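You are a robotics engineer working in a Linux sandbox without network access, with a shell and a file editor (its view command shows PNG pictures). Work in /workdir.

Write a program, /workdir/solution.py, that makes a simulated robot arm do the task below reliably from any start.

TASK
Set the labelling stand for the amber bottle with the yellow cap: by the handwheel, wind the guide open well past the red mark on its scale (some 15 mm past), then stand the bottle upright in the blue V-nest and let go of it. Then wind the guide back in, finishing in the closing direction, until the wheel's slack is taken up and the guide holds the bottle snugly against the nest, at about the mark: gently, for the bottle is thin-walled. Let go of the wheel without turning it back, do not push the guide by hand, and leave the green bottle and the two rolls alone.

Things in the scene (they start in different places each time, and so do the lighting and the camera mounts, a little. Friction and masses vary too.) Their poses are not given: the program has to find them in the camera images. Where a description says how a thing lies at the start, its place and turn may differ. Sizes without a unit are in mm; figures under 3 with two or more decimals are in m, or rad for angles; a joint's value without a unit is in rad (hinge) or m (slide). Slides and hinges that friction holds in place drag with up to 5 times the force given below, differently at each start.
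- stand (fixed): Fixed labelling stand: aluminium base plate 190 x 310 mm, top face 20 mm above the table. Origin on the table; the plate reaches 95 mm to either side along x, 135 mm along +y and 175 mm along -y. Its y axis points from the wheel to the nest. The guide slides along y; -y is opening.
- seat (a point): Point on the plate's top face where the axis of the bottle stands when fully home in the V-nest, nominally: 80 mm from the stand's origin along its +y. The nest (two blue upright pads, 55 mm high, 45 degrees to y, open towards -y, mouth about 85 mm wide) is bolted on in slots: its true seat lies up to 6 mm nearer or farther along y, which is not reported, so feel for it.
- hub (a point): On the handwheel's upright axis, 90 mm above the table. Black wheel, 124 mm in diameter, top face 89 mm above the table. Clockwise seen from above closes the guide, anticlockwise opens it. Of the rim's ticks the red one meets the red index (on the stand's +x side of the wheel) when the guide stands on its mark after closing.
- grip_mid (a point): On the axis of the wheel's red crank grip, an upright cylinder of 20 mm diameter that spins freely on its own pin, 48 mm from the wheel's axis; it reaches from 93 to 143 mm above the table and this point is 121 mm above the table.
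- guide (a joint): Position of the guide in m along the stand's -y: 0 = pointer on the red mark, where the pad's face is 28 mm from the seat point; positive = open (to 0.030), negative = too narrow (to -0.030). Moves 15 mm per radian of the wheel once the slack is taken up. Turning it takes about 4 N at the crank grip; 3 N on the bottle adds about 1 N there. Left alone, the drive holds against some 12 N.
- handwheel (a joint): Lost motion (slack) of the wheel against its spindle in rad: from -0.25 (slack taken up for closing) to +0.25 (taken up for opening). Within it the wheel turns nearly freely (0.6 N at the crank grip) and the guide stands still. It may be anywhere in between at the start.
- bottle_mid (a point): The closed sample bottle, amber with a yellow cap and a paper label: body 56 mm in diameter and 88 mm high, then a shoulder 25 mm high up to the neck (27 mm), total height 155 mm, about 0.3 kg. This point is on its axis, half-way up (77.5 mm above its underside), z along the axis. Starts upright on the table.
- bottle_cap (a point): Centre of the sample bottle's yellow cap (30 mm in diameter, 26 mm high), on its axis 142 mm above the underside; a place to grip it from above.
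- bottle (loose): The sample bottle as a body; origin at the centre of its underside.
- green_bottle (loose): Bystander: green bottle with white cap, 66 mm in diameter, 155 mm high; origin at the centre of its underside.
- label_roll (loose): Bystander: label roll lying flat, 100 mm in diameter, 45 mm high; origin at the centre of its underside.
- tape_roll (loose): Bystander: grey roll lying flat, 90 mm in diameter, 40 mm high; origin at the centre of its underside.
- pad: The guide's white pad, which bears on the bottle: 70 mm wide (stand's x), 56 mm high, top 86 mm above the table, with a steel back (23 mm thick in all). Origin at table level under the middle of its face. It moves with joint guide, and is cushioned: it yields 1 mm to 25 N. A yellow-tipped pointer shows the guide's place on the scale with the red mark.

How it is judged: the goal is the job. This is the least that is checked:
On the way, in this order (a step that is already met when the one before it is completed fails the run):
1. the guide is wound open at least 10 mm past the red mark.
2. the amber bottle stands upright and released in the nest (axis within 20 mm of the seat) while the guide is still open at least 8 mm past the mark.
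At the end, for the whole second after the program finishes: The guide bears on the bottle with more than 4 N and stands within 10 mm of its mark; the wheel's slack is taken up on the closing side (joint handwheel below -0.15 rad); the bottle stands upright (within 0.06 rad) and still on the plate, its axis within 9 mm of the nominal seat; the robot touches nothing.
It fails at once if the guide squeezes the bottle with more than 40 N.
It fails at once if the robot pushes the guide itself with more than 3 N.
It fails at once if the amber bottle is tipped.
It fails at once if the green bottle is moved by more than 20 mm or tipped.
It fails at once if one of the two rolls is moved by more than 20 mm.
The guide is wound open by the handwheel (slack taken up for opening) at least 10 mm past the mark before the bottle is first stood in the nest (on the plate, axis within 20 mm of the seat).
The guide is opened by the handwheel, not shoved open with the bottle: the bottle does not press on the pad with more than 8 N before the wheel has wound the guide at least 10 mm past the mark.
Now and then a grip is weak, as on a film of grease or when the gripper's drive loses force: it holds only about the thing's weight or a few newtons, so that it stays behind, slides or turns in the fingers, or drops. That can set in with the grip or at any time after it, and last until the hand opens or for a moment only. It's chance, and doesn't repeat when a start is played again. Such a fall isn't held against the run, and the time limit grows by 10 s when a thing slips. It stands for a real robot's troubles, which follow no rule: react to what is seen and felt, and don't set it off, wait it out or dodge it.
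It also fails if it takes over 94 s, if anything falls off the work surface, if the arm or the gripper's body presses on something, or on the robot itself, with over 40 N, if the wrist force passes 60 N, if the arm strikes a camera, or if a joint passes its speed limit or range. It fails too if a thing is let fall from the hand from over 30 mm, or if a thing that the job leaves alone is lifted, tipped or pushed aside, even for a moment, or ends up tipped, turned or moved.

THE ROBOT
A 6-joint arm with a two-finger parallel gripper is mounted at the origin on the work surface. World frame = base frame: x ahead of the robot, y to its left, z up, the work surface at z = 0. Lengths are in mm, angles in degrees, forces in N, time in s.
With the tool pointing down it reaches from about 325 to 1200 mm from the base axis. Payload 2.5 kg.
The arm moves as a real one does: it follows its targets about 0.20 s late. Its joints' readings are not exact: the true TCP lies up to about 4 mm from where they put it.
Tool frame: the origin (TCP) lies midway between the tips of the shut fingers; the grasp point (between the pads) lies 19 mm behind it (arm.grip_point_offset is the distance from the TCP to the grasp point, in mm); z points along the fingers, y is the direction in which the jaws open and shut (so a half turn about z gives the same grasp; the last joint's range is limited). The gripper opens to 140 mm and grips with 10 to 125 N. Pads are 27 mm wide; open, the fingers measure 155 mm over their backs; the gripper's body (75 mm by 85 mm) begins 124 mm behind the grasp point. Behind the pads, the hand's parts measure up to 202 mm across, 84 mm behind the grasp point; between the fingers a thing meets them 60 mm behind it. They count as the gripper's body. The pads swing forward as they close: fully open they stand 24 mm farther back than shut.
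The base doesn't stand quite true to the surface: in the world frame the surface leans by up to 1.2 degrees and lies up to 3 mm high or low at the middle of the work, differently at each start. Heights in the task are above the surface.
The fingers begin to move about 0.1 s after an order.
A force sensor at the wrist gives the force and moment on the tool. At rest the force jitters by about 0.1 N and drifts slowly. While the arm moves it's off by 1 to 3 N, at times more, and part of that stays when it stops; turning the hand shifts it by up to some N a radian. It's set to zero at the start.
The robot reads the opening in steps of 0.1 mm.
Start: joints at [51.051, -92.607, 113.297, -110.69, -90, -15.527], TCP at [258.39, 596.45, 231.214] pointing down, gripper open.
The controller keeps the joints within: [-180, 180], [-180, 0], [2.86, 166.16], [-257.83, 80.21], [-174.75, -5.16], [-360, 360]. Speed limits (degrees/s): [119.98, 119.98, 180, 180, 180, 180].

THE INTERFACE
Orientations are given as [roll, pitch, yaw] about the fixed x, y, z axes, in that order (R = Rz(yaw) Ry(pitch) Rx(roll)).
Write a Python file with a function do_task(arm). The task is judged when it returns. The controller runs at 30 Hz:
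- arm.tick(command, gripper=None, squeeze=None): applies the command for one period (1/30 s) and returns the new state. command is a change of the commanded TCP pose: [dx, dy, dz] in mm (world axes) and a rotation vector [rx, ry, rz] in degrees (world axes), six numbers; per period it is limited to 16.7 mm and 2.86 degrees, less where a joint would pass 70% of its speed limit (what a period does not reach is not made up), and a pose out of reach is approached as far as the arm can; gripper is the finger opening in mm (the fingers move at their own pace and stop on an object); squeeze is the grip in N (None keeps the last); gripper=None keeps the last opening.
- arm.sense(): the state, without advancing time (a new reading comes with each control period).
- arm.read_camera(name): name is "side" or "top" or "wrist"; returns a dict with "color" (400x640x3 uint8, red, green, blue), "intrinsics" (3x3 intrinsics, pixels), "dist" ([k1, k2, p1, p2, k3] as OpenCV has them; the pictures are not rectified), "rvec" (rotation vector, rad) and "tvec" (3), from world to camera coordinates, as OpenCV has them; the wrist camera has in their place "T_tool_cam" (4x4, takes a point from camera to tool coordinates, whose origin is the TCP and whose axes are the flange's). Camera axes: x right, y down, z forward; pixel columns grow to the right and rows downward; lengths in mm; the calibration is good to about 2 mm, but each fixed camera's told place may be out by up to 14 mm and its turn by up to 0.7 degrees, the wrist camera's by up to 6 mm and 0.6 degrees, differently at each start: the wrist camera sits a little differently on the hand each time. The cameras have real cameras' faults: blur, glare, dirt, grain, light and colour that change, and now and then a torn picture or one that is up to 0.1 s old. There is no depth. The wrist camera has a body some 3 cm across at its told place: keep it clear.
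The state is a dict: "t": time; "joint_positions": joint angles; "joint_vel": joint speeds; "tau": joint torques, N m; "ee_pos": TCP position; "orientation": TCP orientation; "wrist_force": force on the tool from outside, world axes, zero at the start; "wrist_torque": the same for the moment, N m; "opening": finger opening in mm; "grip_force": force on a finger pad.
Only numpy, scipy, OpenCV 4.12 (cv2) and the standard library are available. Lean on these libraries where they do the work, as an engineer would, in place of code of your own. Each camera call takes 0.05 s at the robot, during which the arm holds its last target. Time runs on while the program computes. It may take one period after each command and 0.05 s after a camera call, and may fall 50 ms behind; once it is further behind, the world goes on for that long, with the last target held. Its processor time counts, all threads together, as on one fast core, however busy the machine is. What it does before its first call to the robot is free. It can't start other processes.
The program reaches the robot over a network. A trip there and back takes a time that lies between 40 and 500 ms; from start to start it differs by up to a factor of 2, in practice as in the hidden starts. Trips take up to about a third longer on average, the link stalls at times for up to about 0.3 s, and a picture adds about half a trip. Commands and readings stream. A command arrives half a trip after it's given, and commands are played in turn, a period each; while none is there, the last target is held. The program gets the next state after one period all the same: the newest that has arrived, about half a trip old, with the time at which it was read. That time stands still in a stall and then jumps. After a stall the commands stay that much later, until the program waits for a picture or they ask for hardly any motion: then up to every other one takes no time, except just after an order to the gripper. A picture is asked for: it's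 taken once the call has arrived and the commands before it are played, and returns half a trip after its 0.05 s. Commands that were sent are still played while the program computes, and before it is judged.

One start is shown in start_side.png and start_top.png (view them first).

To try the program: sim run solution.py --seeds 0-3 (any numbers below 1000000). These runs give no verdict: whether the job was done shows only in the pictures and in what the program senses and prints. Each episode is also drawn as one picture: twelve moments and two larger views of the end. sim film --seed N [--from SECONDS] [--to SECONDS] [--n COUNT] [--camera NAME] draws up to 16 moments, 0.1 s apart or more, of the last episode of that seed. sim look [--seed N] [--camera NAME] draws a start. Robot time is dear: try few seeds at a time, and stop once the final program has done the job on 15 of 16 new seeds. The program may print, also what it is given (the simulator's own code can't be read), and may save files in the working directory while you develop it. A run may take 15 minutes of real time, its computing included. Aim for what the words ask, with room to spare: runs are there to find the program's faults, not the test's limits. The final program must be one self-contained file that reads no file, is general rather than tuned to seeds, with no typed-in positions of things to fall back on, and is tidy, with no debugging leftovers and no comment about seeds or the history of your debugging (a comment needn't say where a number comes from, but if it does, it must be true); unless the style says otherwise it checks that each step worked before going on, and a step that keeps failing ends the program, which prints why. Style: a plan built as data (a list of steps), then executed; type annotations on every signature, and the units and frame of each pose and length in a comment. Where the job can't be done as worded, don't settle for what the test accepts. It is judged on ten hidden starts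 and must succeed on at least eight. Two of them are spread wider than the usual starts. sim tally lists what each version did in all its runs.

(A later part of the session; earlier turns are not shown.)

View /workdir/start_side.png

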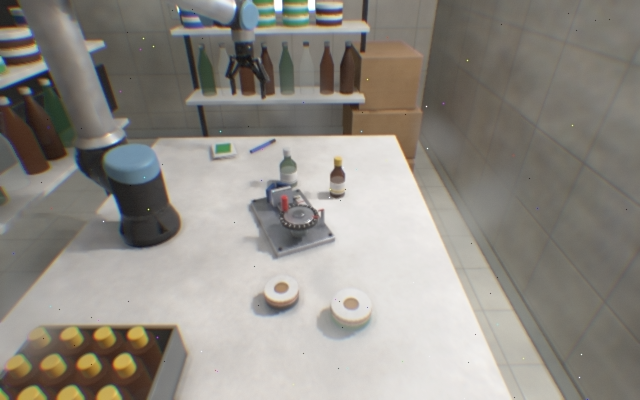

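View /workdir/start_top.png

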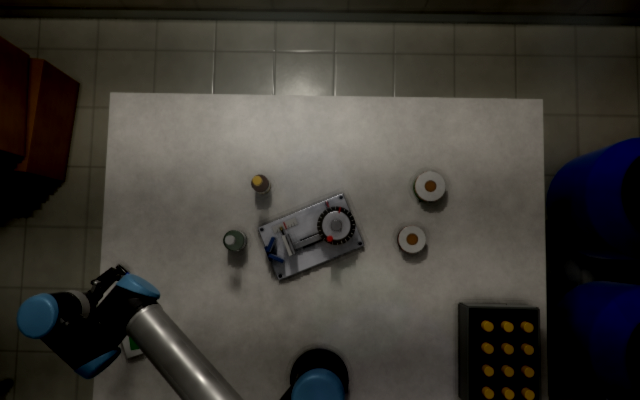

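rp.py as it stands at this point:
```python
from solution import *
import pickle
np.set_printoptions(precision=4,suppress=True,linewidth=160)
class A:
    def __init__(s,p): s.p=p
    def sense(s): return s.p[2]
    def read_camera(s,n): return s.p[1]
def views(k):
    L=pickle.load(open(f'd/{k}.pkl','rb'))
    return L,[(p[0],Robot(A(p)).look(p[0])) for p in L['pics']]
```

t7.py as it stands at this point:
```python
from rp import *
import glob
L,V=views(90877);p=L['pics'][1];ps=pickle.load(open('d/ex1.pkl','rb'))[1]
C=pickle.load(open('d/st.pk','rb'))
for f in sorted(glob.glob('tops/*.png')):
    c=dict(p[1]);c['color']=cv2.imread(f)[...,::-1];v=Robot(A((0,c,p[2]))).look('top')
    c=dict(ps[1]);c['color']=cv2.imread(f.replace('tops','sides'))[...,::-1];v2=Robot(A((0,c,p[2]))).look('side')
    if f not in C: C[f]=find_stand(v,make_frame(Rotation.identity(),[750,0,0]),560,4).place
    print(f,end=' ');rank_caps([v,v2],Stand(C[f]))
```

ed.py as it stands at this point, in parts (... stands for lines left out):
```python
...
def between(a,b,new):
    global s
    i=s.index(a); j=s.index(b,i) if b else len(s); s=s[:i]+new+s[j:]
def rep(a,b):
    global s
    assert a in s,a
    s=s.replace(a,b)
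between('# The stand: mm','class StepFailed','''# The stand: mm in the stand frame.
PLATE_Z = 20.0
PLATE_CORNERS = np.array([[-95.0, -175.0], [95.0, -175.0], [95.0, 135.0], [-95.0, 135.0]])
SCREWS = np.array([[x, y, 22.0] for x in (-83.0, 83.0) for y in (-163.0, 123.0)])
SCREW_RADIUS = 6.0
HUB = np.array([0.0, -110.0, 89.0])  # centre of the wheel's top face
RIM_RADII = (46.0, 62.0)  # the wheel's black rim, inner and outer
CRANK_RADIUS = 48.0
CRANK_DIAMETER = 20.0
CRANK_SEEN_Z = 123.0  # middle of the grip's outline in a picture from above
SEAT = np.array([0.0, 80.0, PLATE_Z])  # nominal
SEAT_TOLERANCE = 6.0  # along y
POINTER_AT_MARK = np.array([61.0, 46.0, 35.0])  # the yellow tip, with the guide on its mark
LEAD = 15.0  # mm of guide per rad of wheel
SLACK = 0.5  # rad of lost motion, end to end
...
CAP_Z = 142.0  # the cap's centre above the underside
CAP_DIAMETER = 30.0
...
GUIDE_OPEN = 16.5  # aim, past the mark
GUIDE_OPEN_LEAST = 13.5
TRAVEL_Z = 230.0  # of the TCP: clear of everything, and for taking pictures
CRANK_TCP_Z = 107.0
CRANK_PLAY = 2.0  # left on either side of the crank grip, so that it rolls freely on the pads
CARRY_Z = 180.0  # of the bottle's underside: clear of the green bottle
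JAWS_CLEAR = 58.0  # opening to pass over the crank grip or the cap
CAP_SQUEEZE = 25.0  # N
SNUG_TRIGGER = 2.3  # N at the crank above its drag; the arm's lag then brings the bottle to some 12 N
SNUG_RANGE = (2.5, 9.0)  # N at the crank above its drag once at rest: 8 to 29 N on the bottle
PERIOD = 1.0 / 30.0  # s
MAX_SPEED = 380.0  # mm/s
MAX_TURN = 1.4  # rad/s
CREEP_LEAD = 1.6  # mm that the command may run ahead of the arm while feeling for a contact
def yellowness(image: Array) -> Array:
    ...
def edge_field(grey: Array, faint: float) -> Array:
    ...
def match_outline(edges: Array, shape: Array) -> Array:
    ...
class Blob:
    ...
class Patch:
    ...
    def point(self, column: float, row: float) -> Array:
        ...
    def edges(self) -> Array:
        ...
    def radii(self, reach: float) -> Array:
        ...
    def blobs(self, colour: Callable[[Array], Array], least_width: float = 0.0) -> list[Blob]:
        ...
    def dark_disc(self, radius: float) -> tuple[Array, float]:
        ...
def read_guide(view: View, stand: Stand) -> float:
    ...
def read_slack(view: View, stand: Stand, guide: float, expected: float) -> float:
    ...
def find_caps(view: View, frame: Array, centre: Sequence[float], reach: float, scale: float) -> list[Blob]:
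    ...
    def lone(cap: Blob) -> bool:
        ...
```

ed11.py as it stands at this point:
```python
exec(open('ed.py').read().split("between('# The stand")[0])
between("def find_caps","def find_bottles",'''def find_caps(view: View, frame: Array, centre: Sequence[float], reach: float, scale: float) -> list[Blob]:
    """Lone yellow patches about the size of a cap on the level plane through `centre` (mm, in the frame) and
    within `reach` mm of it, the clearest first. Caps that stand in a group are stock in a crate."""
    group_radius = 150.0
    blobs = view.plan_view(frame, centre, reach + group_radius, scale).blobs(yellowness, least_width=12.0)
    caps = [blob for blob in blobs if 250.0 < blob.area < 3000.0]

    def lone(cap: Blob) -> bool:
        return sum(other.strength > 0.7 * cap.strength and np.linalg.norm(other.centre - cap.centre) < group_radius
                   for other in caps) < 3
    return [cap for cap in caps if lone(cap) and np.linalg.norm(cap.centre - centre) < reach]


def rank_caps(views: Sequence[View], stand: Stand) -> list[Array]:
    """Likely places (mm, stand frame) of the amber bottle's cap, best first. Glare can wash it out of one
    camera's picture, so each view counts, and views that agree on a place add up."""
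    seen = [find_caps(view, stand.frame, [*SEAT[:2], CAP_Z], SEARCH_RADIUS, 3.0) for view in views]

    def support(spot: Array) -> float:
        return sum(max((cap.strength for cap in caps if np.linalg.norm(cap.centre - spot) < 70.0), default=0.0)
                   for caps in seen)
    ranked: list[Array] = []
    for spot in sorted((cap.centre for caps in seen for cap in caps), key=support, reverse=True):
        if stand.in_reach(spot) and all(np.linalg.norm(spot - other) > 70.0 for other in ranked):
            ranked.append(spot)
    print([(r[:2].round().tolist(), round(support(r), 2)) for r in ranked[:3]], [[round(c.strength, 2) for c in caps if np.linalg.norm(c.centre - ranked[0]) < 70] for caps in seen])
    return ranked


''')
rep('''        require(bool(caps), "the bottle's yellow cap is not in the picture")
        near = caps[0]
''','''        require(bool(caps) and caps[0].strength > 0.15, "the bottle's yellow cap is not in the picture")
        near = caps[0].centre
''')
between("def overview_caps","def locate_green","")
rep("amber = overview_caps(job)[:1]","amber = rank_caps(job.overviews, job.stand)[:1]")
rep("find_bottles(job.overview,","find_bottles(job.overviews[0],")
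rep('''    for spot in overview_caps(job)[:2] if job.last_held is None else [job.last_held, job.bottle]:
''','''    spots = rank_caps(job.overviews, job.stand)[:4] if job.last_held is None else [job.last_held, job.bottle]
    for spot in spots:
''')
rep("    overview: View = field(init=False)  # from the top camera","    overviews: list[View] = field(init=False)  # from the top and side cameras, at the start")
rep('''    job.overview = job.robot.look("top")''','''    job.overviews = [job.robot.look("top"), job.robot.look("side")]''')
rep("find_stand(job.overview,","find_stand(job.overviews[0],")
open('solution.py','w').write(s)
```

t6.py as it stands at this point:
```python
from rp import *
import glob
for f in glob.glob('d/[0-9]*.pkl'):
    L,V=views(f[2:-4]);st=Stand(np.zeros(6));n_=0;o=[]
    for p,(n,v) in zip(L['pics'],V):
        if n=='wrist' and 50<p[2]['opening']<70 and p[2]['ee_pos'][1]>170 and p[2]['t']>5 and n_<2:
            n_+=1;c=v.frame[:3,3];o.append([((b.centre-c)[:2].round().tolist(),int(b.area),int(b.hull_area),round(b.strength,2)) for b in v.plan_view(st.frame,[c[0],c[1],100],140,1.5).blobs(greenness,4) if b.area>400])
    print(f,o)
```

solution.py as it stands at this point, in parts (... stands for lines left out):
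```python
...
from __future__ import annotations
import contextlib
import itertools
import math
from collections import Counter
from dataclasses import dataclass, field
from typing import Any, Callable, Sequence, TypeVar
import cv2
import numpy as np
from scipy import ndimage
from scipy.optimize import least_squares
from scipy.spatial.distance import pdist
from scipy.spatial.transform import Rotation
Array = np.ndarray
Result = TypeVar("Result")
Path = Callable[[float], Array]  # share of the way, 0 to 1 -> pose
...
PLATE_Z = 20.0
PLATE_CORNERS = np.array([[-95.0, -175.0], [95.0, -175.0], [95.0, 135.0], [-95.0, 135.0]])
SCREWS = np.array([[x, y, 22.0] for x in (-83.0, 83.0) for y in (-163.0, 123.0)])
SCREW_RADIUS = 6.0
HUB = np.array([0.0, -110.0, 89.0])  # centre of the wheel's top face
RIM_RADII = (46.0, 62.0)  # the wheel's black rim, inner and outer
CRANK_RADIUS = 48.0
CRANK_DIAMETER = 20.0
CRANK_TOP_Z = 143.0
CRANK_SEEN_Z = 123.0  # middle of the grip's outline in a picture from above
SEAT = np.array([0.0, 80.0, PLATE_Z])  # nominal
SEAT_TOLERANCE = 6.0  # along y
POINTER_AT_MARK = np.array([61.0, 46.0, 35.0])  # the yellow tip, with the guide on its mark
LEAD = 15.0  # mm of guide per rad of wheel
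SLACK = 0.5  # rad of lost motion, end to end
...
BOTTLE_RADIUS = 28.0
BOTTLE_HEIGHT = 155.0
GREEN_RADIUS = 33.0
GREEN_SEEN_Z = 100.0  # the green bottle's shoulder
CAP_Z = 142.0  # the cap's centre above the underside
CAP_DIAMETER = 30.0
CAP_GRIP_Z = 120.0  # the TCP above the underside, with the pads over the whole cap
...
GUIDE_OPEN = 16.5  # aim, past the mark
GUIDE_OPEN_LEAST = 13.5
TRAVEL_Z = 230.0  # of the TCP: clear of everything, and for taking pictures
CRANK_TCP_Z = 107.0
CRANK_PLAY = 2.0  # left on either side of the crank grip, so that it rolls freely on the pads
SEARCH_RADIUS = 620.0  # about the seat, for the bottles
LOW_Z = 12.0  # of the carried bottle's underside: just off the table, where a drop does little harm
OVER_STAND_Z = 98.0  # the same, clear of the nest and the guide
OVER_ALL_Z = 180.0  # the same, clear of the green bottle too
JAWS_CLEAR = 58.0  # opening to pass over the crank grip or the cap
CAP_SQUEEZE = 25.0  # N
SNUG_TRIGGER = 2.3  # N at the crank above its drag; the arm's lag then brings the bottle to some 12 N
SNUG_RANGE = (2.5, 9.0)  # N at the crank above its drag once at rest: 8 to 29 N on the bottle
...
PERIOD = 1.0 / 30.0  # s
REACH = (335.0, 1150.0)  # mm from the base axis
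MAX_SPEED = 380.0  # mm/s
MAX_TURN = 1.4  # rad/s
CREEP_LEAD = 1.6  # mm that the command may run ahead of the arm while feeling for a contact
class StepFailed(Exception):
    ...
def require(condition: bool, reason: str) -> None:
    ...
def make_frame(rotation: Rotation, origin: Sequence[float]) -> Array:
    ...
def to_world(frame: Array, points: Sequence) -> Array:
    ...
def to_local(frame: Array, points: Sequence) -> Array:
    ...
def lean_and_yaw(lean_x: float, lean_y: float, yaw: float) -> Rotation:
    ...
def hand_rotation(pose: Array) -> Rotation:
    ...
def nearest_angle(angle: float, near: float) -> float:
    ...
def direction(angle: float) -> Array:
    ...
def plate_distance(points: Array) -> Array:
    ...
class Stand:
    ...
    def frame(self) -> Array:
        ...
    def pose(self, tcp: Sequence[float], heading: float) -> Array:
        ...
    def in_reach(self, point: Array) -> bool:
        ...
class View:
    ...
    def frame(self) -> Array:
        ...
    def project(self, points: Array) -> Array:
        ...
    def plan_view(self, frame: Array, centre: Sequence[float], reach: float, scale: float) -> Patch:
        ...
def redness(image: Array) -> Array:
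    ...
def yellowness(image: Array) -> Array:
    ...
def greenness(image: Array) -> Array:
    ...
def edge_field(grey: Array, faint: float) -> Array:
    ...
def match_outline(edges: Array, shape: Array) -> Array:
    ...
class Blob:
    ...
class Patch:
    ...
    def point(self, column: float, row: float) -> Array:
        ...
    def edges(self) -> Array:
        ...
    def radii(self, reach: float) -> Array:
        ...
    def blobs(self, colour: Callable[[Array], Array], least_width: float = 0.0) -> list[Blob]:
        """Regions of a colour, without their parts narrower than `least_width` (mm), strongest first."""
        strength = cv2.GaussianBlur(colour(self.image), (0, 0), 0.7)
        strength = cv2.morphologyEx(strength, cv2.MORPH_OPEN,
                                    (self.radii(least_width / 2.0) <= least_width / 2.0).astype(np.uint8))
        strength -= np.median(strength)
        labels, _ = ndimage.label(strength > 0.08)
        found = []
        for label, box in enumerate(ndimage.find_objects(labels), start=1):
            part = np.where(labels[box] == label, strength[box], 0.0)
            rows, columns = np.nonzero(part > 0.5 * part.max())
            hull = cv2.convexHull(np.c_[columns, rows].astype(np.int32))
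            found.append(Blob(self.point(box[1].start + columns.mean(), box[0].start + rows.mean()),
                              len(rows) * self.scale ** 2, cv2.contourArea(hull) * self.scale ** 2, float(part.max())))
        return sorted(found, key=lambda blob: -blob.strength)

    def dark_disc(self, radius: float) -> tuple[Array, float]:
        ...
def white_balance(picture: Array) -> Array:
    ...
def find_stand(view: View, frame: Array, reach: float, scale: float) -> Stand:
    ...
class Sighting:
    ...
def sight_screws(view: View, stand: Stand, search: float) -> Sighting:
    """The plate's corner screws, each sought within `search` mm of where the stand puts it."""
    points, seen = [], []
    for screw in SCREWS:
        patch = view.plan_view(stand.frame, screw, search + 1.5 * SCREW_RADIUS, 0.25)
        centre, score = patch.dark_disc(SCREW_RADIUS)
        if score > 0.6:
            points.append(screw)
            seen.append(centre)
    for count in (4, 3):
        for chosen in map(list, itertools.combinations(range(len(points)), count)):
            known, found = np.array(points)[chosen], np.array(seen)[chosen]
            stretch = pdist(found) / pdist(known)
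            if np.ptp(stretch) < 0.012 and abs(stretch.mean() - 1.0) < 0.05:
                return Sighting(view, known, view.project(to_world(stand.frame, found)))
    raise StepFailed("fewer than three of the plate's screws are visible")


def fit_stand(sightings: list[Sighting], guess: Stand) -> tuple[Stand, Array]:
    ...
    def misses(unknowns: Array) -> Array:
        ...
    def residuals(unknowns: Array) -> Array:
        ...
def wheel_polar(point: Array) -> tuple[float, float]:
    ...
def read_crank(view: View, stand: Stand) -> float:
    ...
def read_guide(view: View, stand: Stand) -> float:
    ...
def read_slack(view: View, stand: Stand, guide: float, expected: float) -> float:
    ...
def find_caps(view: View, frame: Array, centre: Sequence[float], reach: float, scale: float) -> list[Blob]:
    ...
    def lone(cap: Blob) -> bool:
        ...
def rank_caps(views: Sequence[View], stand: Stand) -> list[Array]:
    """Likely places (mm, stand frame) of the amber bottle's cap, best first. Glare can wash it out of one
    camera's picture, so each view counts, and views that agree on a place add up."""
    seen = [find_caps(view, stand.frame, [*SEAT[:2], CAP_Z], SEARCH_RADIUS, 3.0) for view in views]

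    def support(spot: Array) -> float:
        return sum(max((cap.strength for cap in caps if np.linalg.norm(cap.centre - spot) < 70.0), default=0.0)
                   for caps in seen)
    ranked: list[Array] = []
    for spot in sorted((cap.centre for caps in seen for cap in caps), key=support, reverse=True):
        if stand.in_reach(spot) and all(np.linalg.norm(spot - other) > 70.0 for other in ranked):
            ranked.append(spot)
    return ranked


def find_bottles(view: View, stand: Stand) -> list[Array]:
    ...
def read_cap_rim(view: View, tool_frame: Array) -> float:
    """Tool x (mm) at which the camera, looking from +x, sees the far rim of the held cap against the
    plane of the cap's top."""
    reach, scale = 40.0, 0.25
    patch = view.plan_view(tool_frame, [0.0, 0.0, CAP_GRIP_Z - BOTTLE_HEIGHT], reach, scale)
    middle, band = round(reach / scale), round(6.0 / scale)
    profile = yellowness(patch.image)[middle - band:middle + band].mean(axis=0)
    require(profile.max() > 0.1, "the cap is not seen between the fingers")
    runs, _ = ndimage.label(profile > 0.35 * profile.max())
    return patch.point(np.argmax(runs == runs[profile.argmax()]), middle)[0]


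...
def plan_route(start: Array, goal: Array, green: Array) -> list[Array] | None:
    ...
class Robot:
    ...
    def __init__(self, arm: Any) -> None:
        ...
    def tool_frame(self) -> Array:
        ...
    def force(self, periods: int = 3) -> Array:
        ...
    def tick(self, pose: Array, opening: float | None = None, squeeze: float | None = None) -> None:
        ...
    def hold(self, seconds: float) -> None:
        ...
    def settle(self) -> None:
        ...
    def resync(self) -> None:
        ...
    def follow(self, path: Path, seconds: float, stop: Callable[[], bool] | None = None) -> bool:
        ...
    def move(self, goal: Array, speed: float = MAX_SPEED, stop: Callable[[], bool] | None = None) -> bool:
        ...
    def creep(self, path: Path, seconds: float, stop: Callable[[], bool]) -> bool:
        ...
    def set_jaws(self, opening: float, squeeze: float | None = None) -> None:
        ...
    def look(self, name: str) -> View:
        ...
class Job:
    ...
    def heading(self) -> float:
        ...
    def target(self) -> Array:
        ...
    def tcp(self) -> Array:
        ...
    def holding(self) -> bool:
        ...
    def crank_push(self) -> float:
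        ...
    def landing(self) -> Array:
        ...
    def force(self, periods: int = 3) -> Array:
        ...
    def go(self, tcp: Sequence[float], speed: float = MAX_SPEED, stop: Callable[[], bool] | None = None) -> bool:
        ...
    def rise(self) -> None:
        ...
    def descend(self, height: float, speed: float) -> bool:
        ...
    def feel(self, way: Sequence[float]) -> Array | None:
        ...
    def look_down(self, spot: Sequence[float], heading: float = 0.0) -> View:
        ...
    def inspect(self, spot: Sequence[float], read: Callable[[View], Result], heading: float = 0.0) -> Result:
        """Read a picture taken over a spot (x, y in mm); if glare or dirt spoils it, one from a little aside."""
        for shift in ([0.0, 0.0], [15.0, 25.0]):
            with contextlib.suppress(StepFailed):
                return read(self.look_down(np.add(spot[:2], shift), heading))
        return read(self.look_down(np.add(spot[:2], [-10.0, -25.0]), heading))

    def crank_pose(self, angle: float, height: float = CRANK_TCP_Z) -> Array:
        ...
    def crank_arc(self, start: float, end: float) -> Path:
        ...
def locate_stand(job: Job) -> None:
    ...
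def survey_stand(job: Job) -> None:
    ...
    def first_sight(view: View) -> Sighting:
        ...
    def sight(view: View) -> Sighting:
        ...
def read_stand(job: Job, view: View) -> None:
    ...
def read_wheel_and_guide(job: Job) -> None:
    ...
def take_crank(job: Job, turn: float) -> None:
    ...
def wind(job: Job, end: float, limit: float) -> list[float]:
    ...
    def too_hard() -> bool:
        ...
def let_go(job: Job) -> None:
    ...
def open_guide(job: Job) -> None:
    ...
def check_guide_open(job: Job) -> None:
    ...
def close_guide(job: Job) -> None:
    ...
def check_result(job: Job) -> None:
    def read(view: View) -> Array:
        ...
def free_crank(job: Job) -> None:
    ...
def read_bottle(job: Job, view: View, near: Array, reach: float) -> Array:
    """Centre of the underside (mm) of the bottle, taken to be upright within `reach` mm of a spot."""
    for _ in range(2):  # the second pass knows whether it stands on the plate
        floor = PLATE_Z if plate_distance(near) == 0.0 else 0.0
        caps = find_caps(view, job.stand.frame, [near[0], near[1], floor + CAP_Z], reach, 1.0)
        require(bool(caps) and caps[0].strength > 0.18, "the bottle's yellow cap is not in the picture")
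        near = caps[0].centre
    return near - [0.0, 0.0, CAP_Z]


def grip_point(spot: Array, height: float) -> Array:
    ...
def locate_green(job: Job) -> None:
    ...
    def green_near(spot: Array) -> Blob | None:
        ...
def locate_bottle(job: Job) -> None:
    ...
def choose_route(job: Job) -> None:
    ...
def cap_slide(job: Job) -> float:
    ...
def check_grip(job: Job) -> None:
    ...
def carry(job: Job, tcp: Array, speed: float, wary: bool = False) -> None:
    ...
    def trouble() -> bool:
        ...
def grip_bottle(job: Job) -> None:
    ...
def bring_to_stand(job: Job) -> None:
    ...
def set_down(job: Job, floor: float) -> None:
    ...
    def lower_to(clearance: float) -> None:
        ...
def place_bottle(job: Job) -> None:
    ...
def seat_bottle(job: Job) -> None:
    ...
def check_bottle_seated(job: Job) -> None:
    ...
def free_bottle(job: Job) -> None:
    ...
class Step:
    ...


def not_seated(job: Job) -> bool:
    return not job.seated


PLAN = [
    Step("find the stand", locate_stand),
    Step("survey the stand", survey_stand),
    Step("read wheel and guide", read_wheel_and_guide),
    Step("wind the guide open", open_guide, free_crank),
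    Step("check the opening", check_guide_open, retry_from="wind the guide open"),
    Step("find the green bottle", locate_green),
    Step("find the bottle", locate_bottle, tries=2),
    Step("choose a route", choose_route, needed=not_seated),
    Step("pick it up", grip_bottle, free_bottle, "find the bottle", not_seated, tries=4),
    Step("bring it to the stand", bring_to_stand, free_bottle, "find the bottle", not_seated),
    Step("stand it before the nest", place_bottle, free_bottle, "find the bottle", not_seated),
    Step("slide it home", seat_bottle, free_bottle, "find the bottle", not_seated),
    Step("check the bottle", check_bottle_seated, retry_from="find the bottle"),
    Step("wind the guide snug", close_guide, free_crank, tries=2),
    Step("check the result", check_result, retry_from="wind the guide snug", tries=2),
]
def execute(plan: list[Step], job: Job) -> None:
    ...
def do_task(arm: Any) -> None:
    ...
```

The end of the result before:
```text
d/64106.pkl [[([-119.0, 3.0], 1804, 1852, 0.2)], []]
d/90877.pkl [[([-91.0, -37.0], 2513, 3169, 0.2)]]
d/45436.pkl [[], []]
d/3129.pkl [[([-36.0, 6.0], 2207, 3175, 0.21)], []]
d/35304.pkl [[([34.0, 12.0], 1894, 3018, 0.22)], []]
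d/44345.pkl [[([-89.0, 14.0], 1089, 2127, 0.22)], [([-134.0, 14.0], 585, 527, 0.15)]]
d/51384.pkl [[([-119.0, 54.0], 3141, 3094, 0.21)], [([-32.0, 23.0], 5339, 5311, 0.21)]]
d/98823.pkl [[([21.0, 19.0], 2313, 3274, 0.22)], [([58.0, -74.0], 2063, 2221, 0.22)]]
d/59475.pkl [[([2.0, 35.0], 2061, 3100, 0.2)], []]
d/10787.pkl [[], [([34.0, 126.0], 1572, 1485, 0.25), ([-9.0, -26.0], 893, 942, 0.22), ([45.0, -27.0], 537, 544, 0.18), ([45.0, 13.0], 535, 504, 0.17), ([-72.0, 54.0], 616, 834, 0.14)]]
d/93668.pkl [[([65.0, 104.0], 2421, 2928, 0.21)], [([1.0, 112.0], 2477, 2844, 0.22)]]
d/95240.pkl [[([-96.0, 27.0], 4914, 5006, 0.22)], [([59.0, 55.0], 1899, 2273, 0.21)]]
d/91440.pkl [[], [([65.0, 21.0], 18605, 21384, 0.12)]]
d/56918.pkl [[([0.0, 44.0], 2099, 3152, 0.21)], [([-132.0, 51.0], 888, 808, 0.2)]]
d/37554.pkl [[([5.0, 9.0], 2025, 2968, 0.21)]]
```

```bash
cd /workdir; awk 'length>120{print FILENAME": "FNR}' solution.py; grep -n "print(" solution.py; md5sum solution.py; sim run solution.py --seeds 300-307 > r2.txt; grep -vE '^ +[0-9.]+ s  |printed|drawn' r2.txt
```

```text
723:    print(f"  guide {job.guide:+.1f} mm past the mark, wheel {job.slack:.2f} rad from the closing side of its slack")
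796:    print(f"  about {snug * CRANK_RADIUS / LEAD:.0f} N on the bottle")
807:    print(f"  guide {job.guide:+.1f} mm past the mark, wheel {job.slack:.2f} rad from the closing side of its slack,"
856:    print("  not found")
967:    print(f"  seat felt {home[1] - SEAT[1]:+.1f} mm from its nominal place")
1034:                print(f"{job.robot.state['t']:5.1f} s  {step.name}")
1038:            print(f"  failed: {failure}")
1051:        print(f"Stopped: {failure}")
1053:        print(f"Done after {job.robot.state['t']:.1f} s")
b55001a574ccd2d17ba91597198d1ade  solution.py
seed 300: ran (64.05 s, 1.63 s of it while the program computed)
  peaks (forces smoothed over 0.04 s; joint_speed as a share of its limit): {'wrist_N': 8.78, 'joint_speed': 0.61}
      guide -18.9 mm past the mark, wheel 0.27 rad from the closing side of its slack
      guide +17.2 mm past the mark, wheel 0.50 rad from the closing side of its slack
      seat felt +4.5 mm from its nominal place
      about 13 N on the bottle
      guide -5.5 mm past the mark, wheel 0.01 rad from the closing side of its slack, bottle at (-1.9, 86.2) mm
    Done after 62.7 s
seed 301: ran (61.66 s, 1.55 s of it while the program computed)
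  peaks (forces smoothed over 0.04 s; joint_speed as a share of its limit): {'wrist_N': 8.38, 'joint_speed': 0.58}
      guide -26.2 mm past the mark, wheel 0.31 rad from the closing side of its slack
      guide +15.7 mm past the mark, wheel 0.50 rad from the closing side of its slack
      seat felt +3.2 mm from its nominal place
      about 12 N on the bottle
      guide -4.0 mm past the mark, wheel 0.04 rad from the closing side of its slack, bottle at (0.1, 84.6) mm
    Done after 60.3 s
seed 302: ran (57.03 s, 1.6 s of it while the program computed)
  peaks (forces smoothed over 0.04 s; joint_speed as a share of its limit): {'wrist_N': 9.18, 'joint_speed': 0.58}
      guide -14.1 mm past the mark, wheel 0.48 rad from the closing side of its slack
      guide +16.7 mm past the mark, wheel 0.50 rad from the closing side of its slack
      seat felt -2.5 mm from its nominal place
      about 12 N on the bottle
      guide +2.3 mm past the mark, wheel 0.00 rad from the closing side of its slack, bottle at (-0.7, 79.3) mm
    Done after 55.7 s
seed 303: ran (59.99 s, 1.55 s of it while the program computed)
  peaks (forces smoothed over 0.04 s; joint_speed as a share of its limit): {'wrist_N': 9.69, 'joint_speed': 0.61}
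      guide -24.0 mm past the mark, wheel 0.20 rad from the closing side of its slack
      guide +15.1 mm past the mark, wheel 0.50 rad from the closing side of its slack
      seat felt -4.2 mm from its nominal place
      about 12 N on the bottle
      guide +4.5 mm past the mark, wheel 0.00 rad from the closing side of its slack, bottle at (0.5, 77.8) mm
    Done after 58.7 s
seed 304: ran (60.03 s, 1.65 s of it while the program computed)
  peaks (forces smoothed over 0.04 s; joint_speed as a share of its limit): {'wrist_N': 9.03, 'joint_speed': 0.6}
      guide -22.7 mm past the mark, wheel 0.12 rad from the closing side of its slack
      guide +15.0 mm past the mark, wheel 0.50 rad from the closing side of its slack
      seat felt +4.4 mm from its nominal place
      about 12 N on the bottle
      guide -4.7 mm past the mark, wheel 0.07 rad from the closing side of its slack, bottle at (-0.5, 87.0) mm
    Done after 58.7 s
seed 305: ran (70.13 s, 1.56 s of it while the program computed)
  peaks (forces smoothed over 0.04 s; joint_speed as a share of its limit): {'wrist_N': 8.91, 'joint_speed': 0.53}
      guide -25.0 mm past the mark, wheel 0.39 rad from the closing side of its slack
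      guide +16.1 mm past the mark, wheel 0.50 rad from the closing side of its slack
      failed: the bottle slides in the fingers
      seat felt +2.0 mm from its nominal place
      about 12 N on the bottle
      guide -2.7 mm past the mark, wheel 0.02 rad from the closing side of its slack, bottle at (-0.1, 83.3) mm
    Done after 68.8 s
seed 306: ran (47.32 s, 1.6 s of it while the program computed)
  peaks (forces smoothed over 0.04 s; joint_speed as a share of its limit): {'wrist_N': 6.38, 'joint_speed': 0.53}
      guide -26.7 mm past the mark, wheel 0.33 rad from the closing side of its slack
      guide +14.7 mm past the mark, wheel 0.50 rad from the closing side of its slack
      failed: no upright bottle with a yellow cap was found
      failed: no upright bottle with a yellow cap was found
    Stopped: 'find the bottle' keeps failing: no upright bottle with a yellow cap was found
seed 307: ran (59.85 s, 1.45 s of it while the program computed)
  peaks (forces smoothed over 0.04 s; joint_speed as a share of its limit): {'wrist_N': 9.51, 'joint_speed': 0.63}
      guide -22.9 mm past the mark, wheel 0.04 rad from the closing side of its slack
      guide +15.8 mm past the mark, wheel 0.50 rad from the closing side of its slack
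      seat felt -5.6 mm from its nominal place
      about 12 N on the bottle
      guide +4.6 mm past the mark, wheel 0.00 rad from the closing side of its slack, bottle at (0.1, 76.4) mm
    Done after 58.5 s
8 run
```

```bash
cd /workdir; cat > inj2.txt <<'E'

import dataclasses
PLAN[:]=[dataclasses.replace(s,tries=1) for s in PLAN if s.name.startswith(('find the s','survey','find the b'))]
_f=find_caps
def find_caps(v,f,c,r,s):
    o=_f(v,f,c,r,s);print(np.round(c),r,[(b.centre.round(),b.area,round(b.strength,2)) for b in o[:4]]);return o
E
cat solution.py inj2.txt wrap.txt > dev.py; sim run dev.py --seeds 306 | tee o.txt; python3 pl.py $(grep ' log ' o.txt | tail -1 | awk '{print $2}')
```

View /workdir/m.png

```text
seed 306: ran (21.71 s, 1.47 s of it while the program computed)
  peaks (forces smoothed over 0.04 s; joint_speed as a share of its limit): {'wrist_N': 1.75, 'joint_speed': 0.53}
  printed:
      0.0 s  find the stand
      0.4 s  survey the stand
     11.0 s  find the bottle
    [  0.  80. 142.] 620.0 [(array([-74., 368., 142.]), 1125.0, 0.38), (array([-11.,  44., 142.]), 1206.0, 0.18), (array([  2., 100., 142.]), 873.0, 0.16), (array([-471.,  104.,  142.]), 1179.0, 0.12)]
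    [  0.  80. 142.] 620.0 [(array([-88., 360., 142.]), 1359.0, 0.16), (array([-67., 138., 142.]), 513.0, 0.09), (array([ 115., -436.,  142.]), 369.0, 0.09), (array([569., 238., 142.]), 711.0, 0.09)]
    [-74. 368. 142.] 200.0 [(array([-79., 369., 142.]), 752.0, 0.24)]
    [-79. 369. 142.] 200.0 [(array([-79., 369., 142.]), 747.0, 0.24)]
    [-79. 369. 142.] 8.0 [(array([-80., 370., 142.]), 764.0, 0.16)]
    [-11.  44. 162.] 200.0 []
    [ -28. -155.  162.] 200.0 []
    [ 154. -360.  142.] 200.0 []
      failed: no upright bottle with a yellow cap was found
    Stopped: 'find the bottle' keeps failing: no upright bottle with a yellow cap was found
    log 44636
seed 306 drawn, picture: /workdir/pics/film_31_306.png
1 run
```

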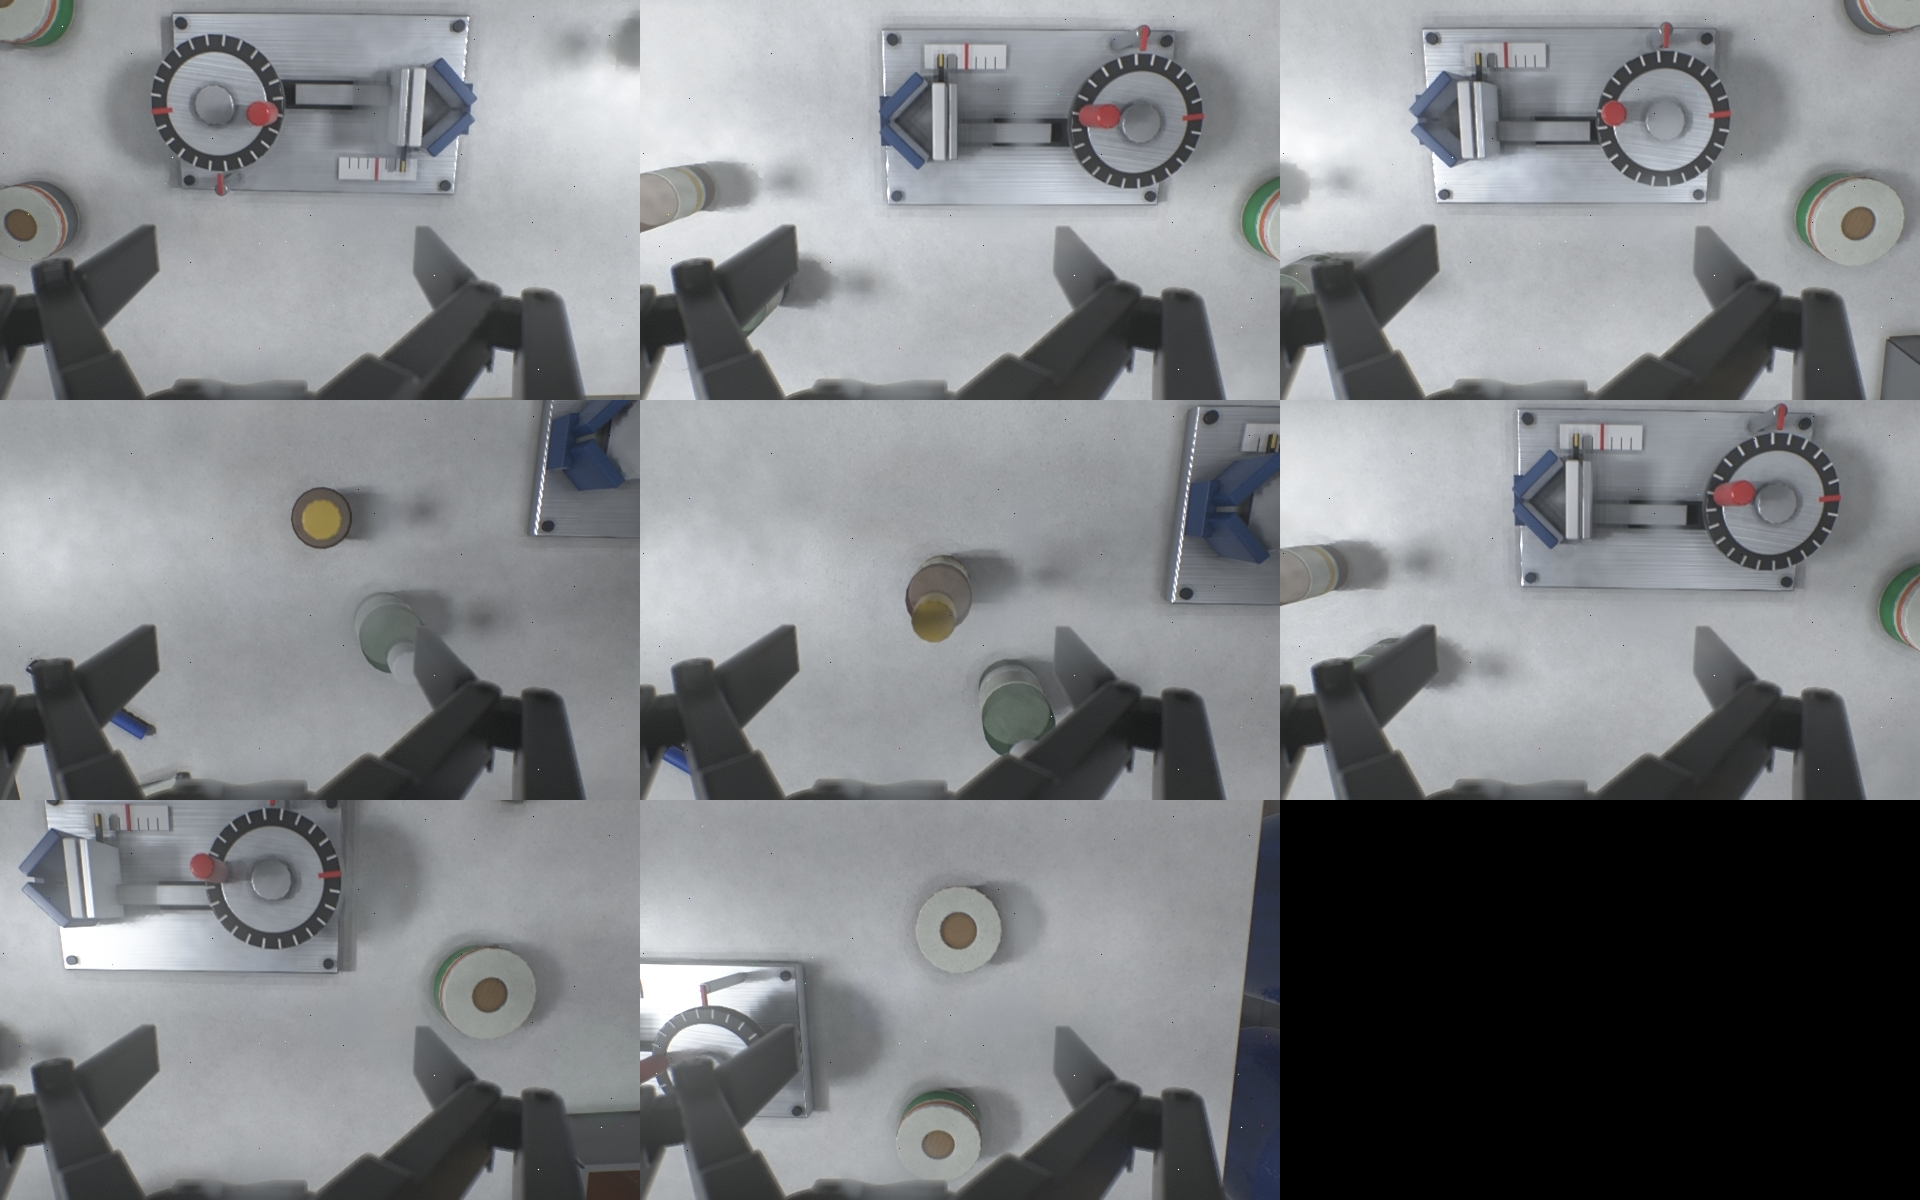

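```bash
cd /workdir; cat > ed13.py <<'E'
exec(open('ed.py').read().split("between('# The stand")[0])
rep("require(bool(caps) and caps[0].strength > 0.18,","require(bool(caps),")
rep("ndimage.label(strength > 0.08)","ndimage.label(strength > 0.055)")
rep('''    require(profile.max() > 0.1, "the cap''','''    profile -= max(np.median(profile[:band]), 0.0)  # the tint of what lies beyond the cap
    require(profile.max() > 0.05, "the cap''')
rep("[15.0, 25.0]","[10.0, 55.0]");rep("[-10.0, -25.0]","[0.0, -55.0]")
rep("one from a little aside","one from aside")
rep("        if stand.in_reach(spot) and all(np.linalg.norm(spot - other) > 70.0 for other in ranked):",
    "        new = all(np.linalg.norm(spot - other) > 70.0 for other in ranked)\n        if new and plate_distance(spot) > 0.0 and stand.in_reach(spot):")
open('solution.py','w').write(s)
E
python3 ed13.py; cat > t8.py <<'E'
from rp import *
import glob
def tr(f,*a):
    try:return f(*a)
    except StepFailed as e:return None
def haze(p,k):
    c=dict(p[1]);im=c['color'].astype('f4');c['color']=(im*(1-k)+k*np.percentile(im,80,axis=(0,1))).astype('u1');return Robot(A((0,c,p[2]))).look('wrist')
r=lambda x,n=1:None if x is None else round(float(x),n)
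for f in sorted(glob.glob('d/[0-9]*.pkl')):
    L,V=views(f[2:-4]);P=[p for p in L['pics'] if p[0]=='wrist'][1:];top=[v for n,v in V if n=='top'][0]
    st0=find_stand(top,make_frame(Rotation.identity(),[750,0,0]),560,4)
    for k in (0,.5):
        W=[haze(p,k) for p in P];st=find_stand(W[0],st0.frame,220,2.5);S=[sight_screws(W[0],st,20)];st,e=fit_stand(S,st)
        S+=[sight_screws(v,st,20) for v in W[1:3]];st,e=fit_stand(S,st)
        for v in W:v.mount_error=e
        sc=min(v.plan_view(st.frame,s,12,.25).dark_disc(6)[1] for v in W[:3] for s in SCREWS)
        g=tr(read_guide,W[2],st);J=type('J',(),{'stand':st})
        caps=[tr(read_bottle,J,v,to_local(st.frame,Robot(A(p)).tool_frame[:3,3]),8.) is not None for v,p in zip(W,P) if 175<p[2]['ee_pos'][2]<198 and p[2]['opening']>40]
        rim=[r(tr(read_cap_rim,v,Robot(A(p)).tool_frame)) for v,p in zip(W,P) if p[2]['opening']<35]
        print(f[2:7],k,st.place[:3].round(1),[len(s.points) for s in S],r(sc,2),'g',r(g),'cr',r(tr(read_crank,W[2],st),2),'sl',r(read_slack(W[2],st,g or 0,-1),2),caps,rim)
E
python3 t8.py; sed -i 's/print(f,end=.*/print(f[5:8],[x[:2].round().astype(int).tolist() for x in rank_caps([v,v2],Stand(C[f]))[:1]],end=" ")/' t7.py; python3 t7.py
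```

```text
10787 0 [581.8 125.7   0.5] [4, 4, 4] 0.78 g -19.4 cr 1.7 sl 0.09 [] [-11.8, -11.8]
10787 0.5 [581.8 125.7   0.5] [4, 4, 4] 0.78 g -19.5 cr 1.7 sl 0.09 [] [-11.8, -11.8]
3129. 0 [561.6 -18.7  -1. ] [3, 4, 4] 0.73 g -20.0 cr 1.77 sl 0.18 [True] [-12.0, -12.0, -12.0, -12.0]
3129. 0.5 [561.6 -18.7  -1. ] [3, 4, 4] 0.73 g -20.1 cr 1.77 sl 0.18 [True] [-12.0, -12.0, -12.0, -12.0]
35304 0 [622.7  12.7   2.5] [4, 4, 4] 0.86 g -21.3 cr 1.97 sl 0.5 [True] []
35304 0.5 [622.7  12.6   2.5] [4, 4, 4] 0.86 g -21.4 cr 1.97 sl 0.5 [True] []
37554 0 [633.3  95.3   0.2] [4, 4, 4] 0.89 g -19.1 cr 1.73 sl 0.1 [True] [-12.2, -12.2, -12.5, -12.2]
37554 0.5 [633.3  95.3   0.2] [4, 4, 4] 0.89 g -19.1 cr 1.73 sl 0.1 [True] [-12.2, -12.2, -12.2, -12.0]
44345 0 [493.5 -27.8  -1.7] [3, 4, 4] 0.87 g -25.5 cr 1.66 sl 0.5 [True, True] [-13.2, -13.2, -13.2, -12.8]
44345 0.5 [493.5 -27.8  -1.7] [3, 4, 4] 0.87 g -25.7 cr 1.67 sl 0.5 [True, True] [-13.2, -13.0, -13.0, -12.8]
44636 0 [558.6 -51.2   0.5] [3, 4, 4] 0.83 g -26.7 cr 1.43 sl 0.32 [True] []
100 [[-168, 176]] 101 [[10, 341]] 102 [[-12, 358]] 103 [[-36, 418]] 104 [[-3, 265]] 105 [[-93, 312]] 106 [[-150, 171]] 107 [[204, 125]] 108 [[-58, 282]] 109 [[121, 348]] 110 [[-34, 209]] 111 [[6, 391]] 112 [[-158, 273]] 113 [[187, 229]] 114 [[129, 416]] 115 [[10, 334]] 116 [[7, 202]] 117 [[-14, 295]] 118 [[-27, 247]] 119 [[-39, 275]] 120 [[96, 335]] 121 [[-89, 436]] 122 [[11, 284]] 123 [[-124, 273]] 124 [[184, 178]] 125 [[-35, 286]] 126 [[-150, 140]] 127 [[143, 351]] 128 [[-51, 233]] 129 [[4, 232]] 130 [[94, 228]] 131 [[-69, 328]] 132 [[125, 237]] 133 [[-106, 455]] 134 [[-97, 280]] 135 [[227, 258]] 136 [[205, 322]] 137 [[66, 557]] 138 [[-104, 330]] 139 [[-402, 297]] 140 [[110, 282]] 141 [[-82, 212]] 142 [[245, 413]] 143 [[-172, 343]] 144 [[-231, 263]] 145 [[-292, 410]] 146 [[4, 460]] 147 [[-248, 216]] 204 [[-96, 224]] 205 [[-296, 312]] 
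Traceback (most recent call last):
  File "/workdir/t8.py", line 13, in <module>
    W=[haze(p,k) for p in P];st=find_stand(W[0],st0.frame,220,2.5);S=[sight_screws(W[0],st,20)];st,e=fit_stand(S,st)
                                ~~~~~~~~~~^^^^^^^^^^^^^^^^^^^^^^^^
  File "/workdir/solution.py", line 301, in find_stand
    require(score > 0.25, "the stand is not in the picture")
    ~~~~~~~^^^^^^^^^^^^^^^^^^^^^^^^^^^^^^^^^^^^^^^^^^^^^^^^^
  File "/workdir/solution.py", line 88, in require
    raise StepFailed(reason)
solution.StepFailed: the stand is not in the picture
```

```bash
cd /workdir; sed -i 's/require(score > 0.25,/require(score > 0.15,/; s/np.ptp(stretch) < 0.012/np.ptp(stretch) < 0.028/' solution.py; python3 t8.py
```

```text
10787 0 [581.8 125.7   0.5] [4, 4, 4] 0.78 g -19.4 cr 1.7 sl 0.09 [] [-11.8, -11.8]
10787 0.5 [581.8 125.7   0.5] [4, 4, 4] 0.78 g -19.5 cr 1.7 sl 0.09 [] [-11.8, -11.8]
3129. 0 [561.7 -18.7  -0.9] [4, 4, 4] 0.73 g -20.0 cr 1.77 sl 0.18 [True] [-12.2, -12.0, -12.0, -12.2]
3129. 0.5 [561.7 -18.7  -0.9] [4, 4, 4] 0.73 g -20.1 cr 1.77 sl 0.19 [True] [-12.0, -12.0, -12.0, -12.2]
35304 0 [622.7  12.7   2.5] [4, 4, 4] 0.86 g -21.3 cr 1.97 sl 0.5 [True] []
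35304 0.5 [622.7  12.6   2.5] [4, 4, 4] 0.86 g -21.4 cr 1.97 sl 0.5 [True] []
37554 0 [633.3  95.3   0.2] [4, 4, 4] 0.89 g -19.1 cr 1.73 sl 0.1 [True] [-12.2, -12.2, -12.5, -12.2]
37554 0.5 [633.3  95.3   0.2] [4, 4, 4] 0.89 g -19.1 cr 1.73 sl 0.1 [True] [-12.2, -12.2, -12.2, -12.0]
44345 0 [493.5 -27.7  -1.6] [4, 4, 4] 0.87 g -25.4 cr 1.67 sl 0.49 [True, True] [-13.5, -13.5, -13.5, -13.0]
44345 0.5 [493.5 -27.7  -1.6] [4, 4, 4] 0.87 g -25.6 cr 1.67 sl 0.5 [True, True] [-13.5, -13.5, -13.2, -13.0]
44636 0 [558.6 -51.3   0.4] [4, 4, 4] 0.83 g -26.7 cr 1.43 sl 0.33 [True] []
44636 0.5 [558.6 -51.3   0.4] [4, 4, 4] 0.83 g -26.8 cr 1.43 sl 0.34 [True] []
45436 0 [573.2  32.7  -0.3] [4, 4, 4] 0.88 g -14.0 cr 2.28 sl 0.28 [True, True, True, True, True, True] [-12.8, -10.0, -10.0, -12.2, -12.2, -9.5, -9.5, -12.0, -12.0, -12.2, -11.8]
45436 0.5 [573.1  32.7  -0.3] [4, 4, 4] 0.88 g -14.3 cr 2.28 sl 0.3 [True, True, True, True, True, True] [-12.8, -10.0, -10.0, -12.2, -12.2, -9.5, -9.5, -12.2, -12.0, -12.2, -12.0]
51384 0 [666.4  45.7   1.4] [4, 4, 4] 0.9 g -12.6 cr 2.46 sl 0.4 [True] []
51384 0.5 [666.4  45.7   1.4] [4, 4, 4] 0.9 g -12.6 cr 2.46 sl 0.39 [True] []
56918 0 [454.   22.1   2.5] [4, 4, 4] 0.9 g -13.1 cr 2.23 sl 0.21 [True, True, True] [-11.5, -11.5, -11.5, -10.0, -9.8, -9.5, -10.8, -10.8, -10.8]
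56918 0.5 [454.   22.1   2.5] [4, 4, 4] 0.9 g -13.1 cr 2.23 sl 0.21 [True, True, True] [-11.2, -11.5, -11.2, -9.8, -9.2, -9.2, -10.5, -10.5, -10.5]
59475 0 [548.6 -64.3   1.9] [4, 4, 4] 0.79 g -19.1 cr 1.99 sl 0.39 [True, True] [-10.2, -10.2, -11.0, -11.2, -11.2]
59475 0.5 [548.6 -64.3   2. ] [4, 4, 4] 0.79 g -19.3 cr 1.99 sl 0.4 [True, True] [-10.0, -10.2, -11.0, -11.2, -11.5]
64106 0 [615.8 -42.   -0.6] [4, 4, 4] 0.83 g -23.3 cr 1.74 sl 0.4 [True, True] [-9.5, -9.8, -10.0, -10.0]
64106 0.5 [615.8 -42.   -0.6] [4, 4, 4] 0.83 g -23.2 cr 1.74 sl 0.39 [True, True] [2.0, 2.2, 1.8, -9.0]
90877 0 [583.2 -69.2   3. ] [4, 4, 4] 0.9 g -19.0 cr 2.14 sl 0.5 [] [-10.8, -10.8]
90877 0.5 [583.2 -69.2   3. ] [4, 4, 4] 0.9 g -19.1 cr 2.15 sl 0.5 [] [-10.8, -10.5]
91440 0 [528.1  92.5   0.6] [4, 4, 4] 0.88 g -22.4 cr 1.51 sl 0.12 [True] [-13.2, -13.2, -13.2, -13.2]
91440 0.5 [528.1  92.5   0.6] [4, 4, 4] 0.88 g -22.6 cr 1.51 sl 0.14 [True] [-13.2, -13.2, -13.2, -13.2]
93668 0 [609.2 -57.6   1.1] [4, 4, 4] 0.85 g -16.5 cr 1.92 sl 0.11 [True, True, True, True] [-11.2, -7.0, -6.8, -11.0, -11.0, -10.8, -11.0]
93668 0.5 [609.2 -57.6   1.1] [4, 4, 4] 0.85 g -16.9 cr 1.92 sl 0.14 [True, True, True, True] [-10.5, -6.0, -6.0, -10.2, -10.2, -10.0, -10.2]
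95240 0 [530.   -2.3   1.4] [4, 4, 4] 0.79 g -16.6 cr 1.84 sl 0.05 [True] [-12.0, -12.2, -12.0, -12.5]
95240 0.5 [530.   -2.3   1.4] [4, 4, 4] 0.79 g -16.6 cr 1.84 sl 0.05 [True] [-11.8, -11.8, -11.8, -12.2]
98823 0 [631.5  40.8   3.7] [4, 4, 4] 0.91 g -14.9 cr 2.38 sl 0.46 [True] [-12.8, -12.8, -12.5, -12.2]
98823 0.5 [631.5  40.8   3.7] [4, 4, 4] 0.91 g -15.1 cr 2.38 sl 0.47 [True] [-12.8, -12.8, -12.2, -12.0]
```

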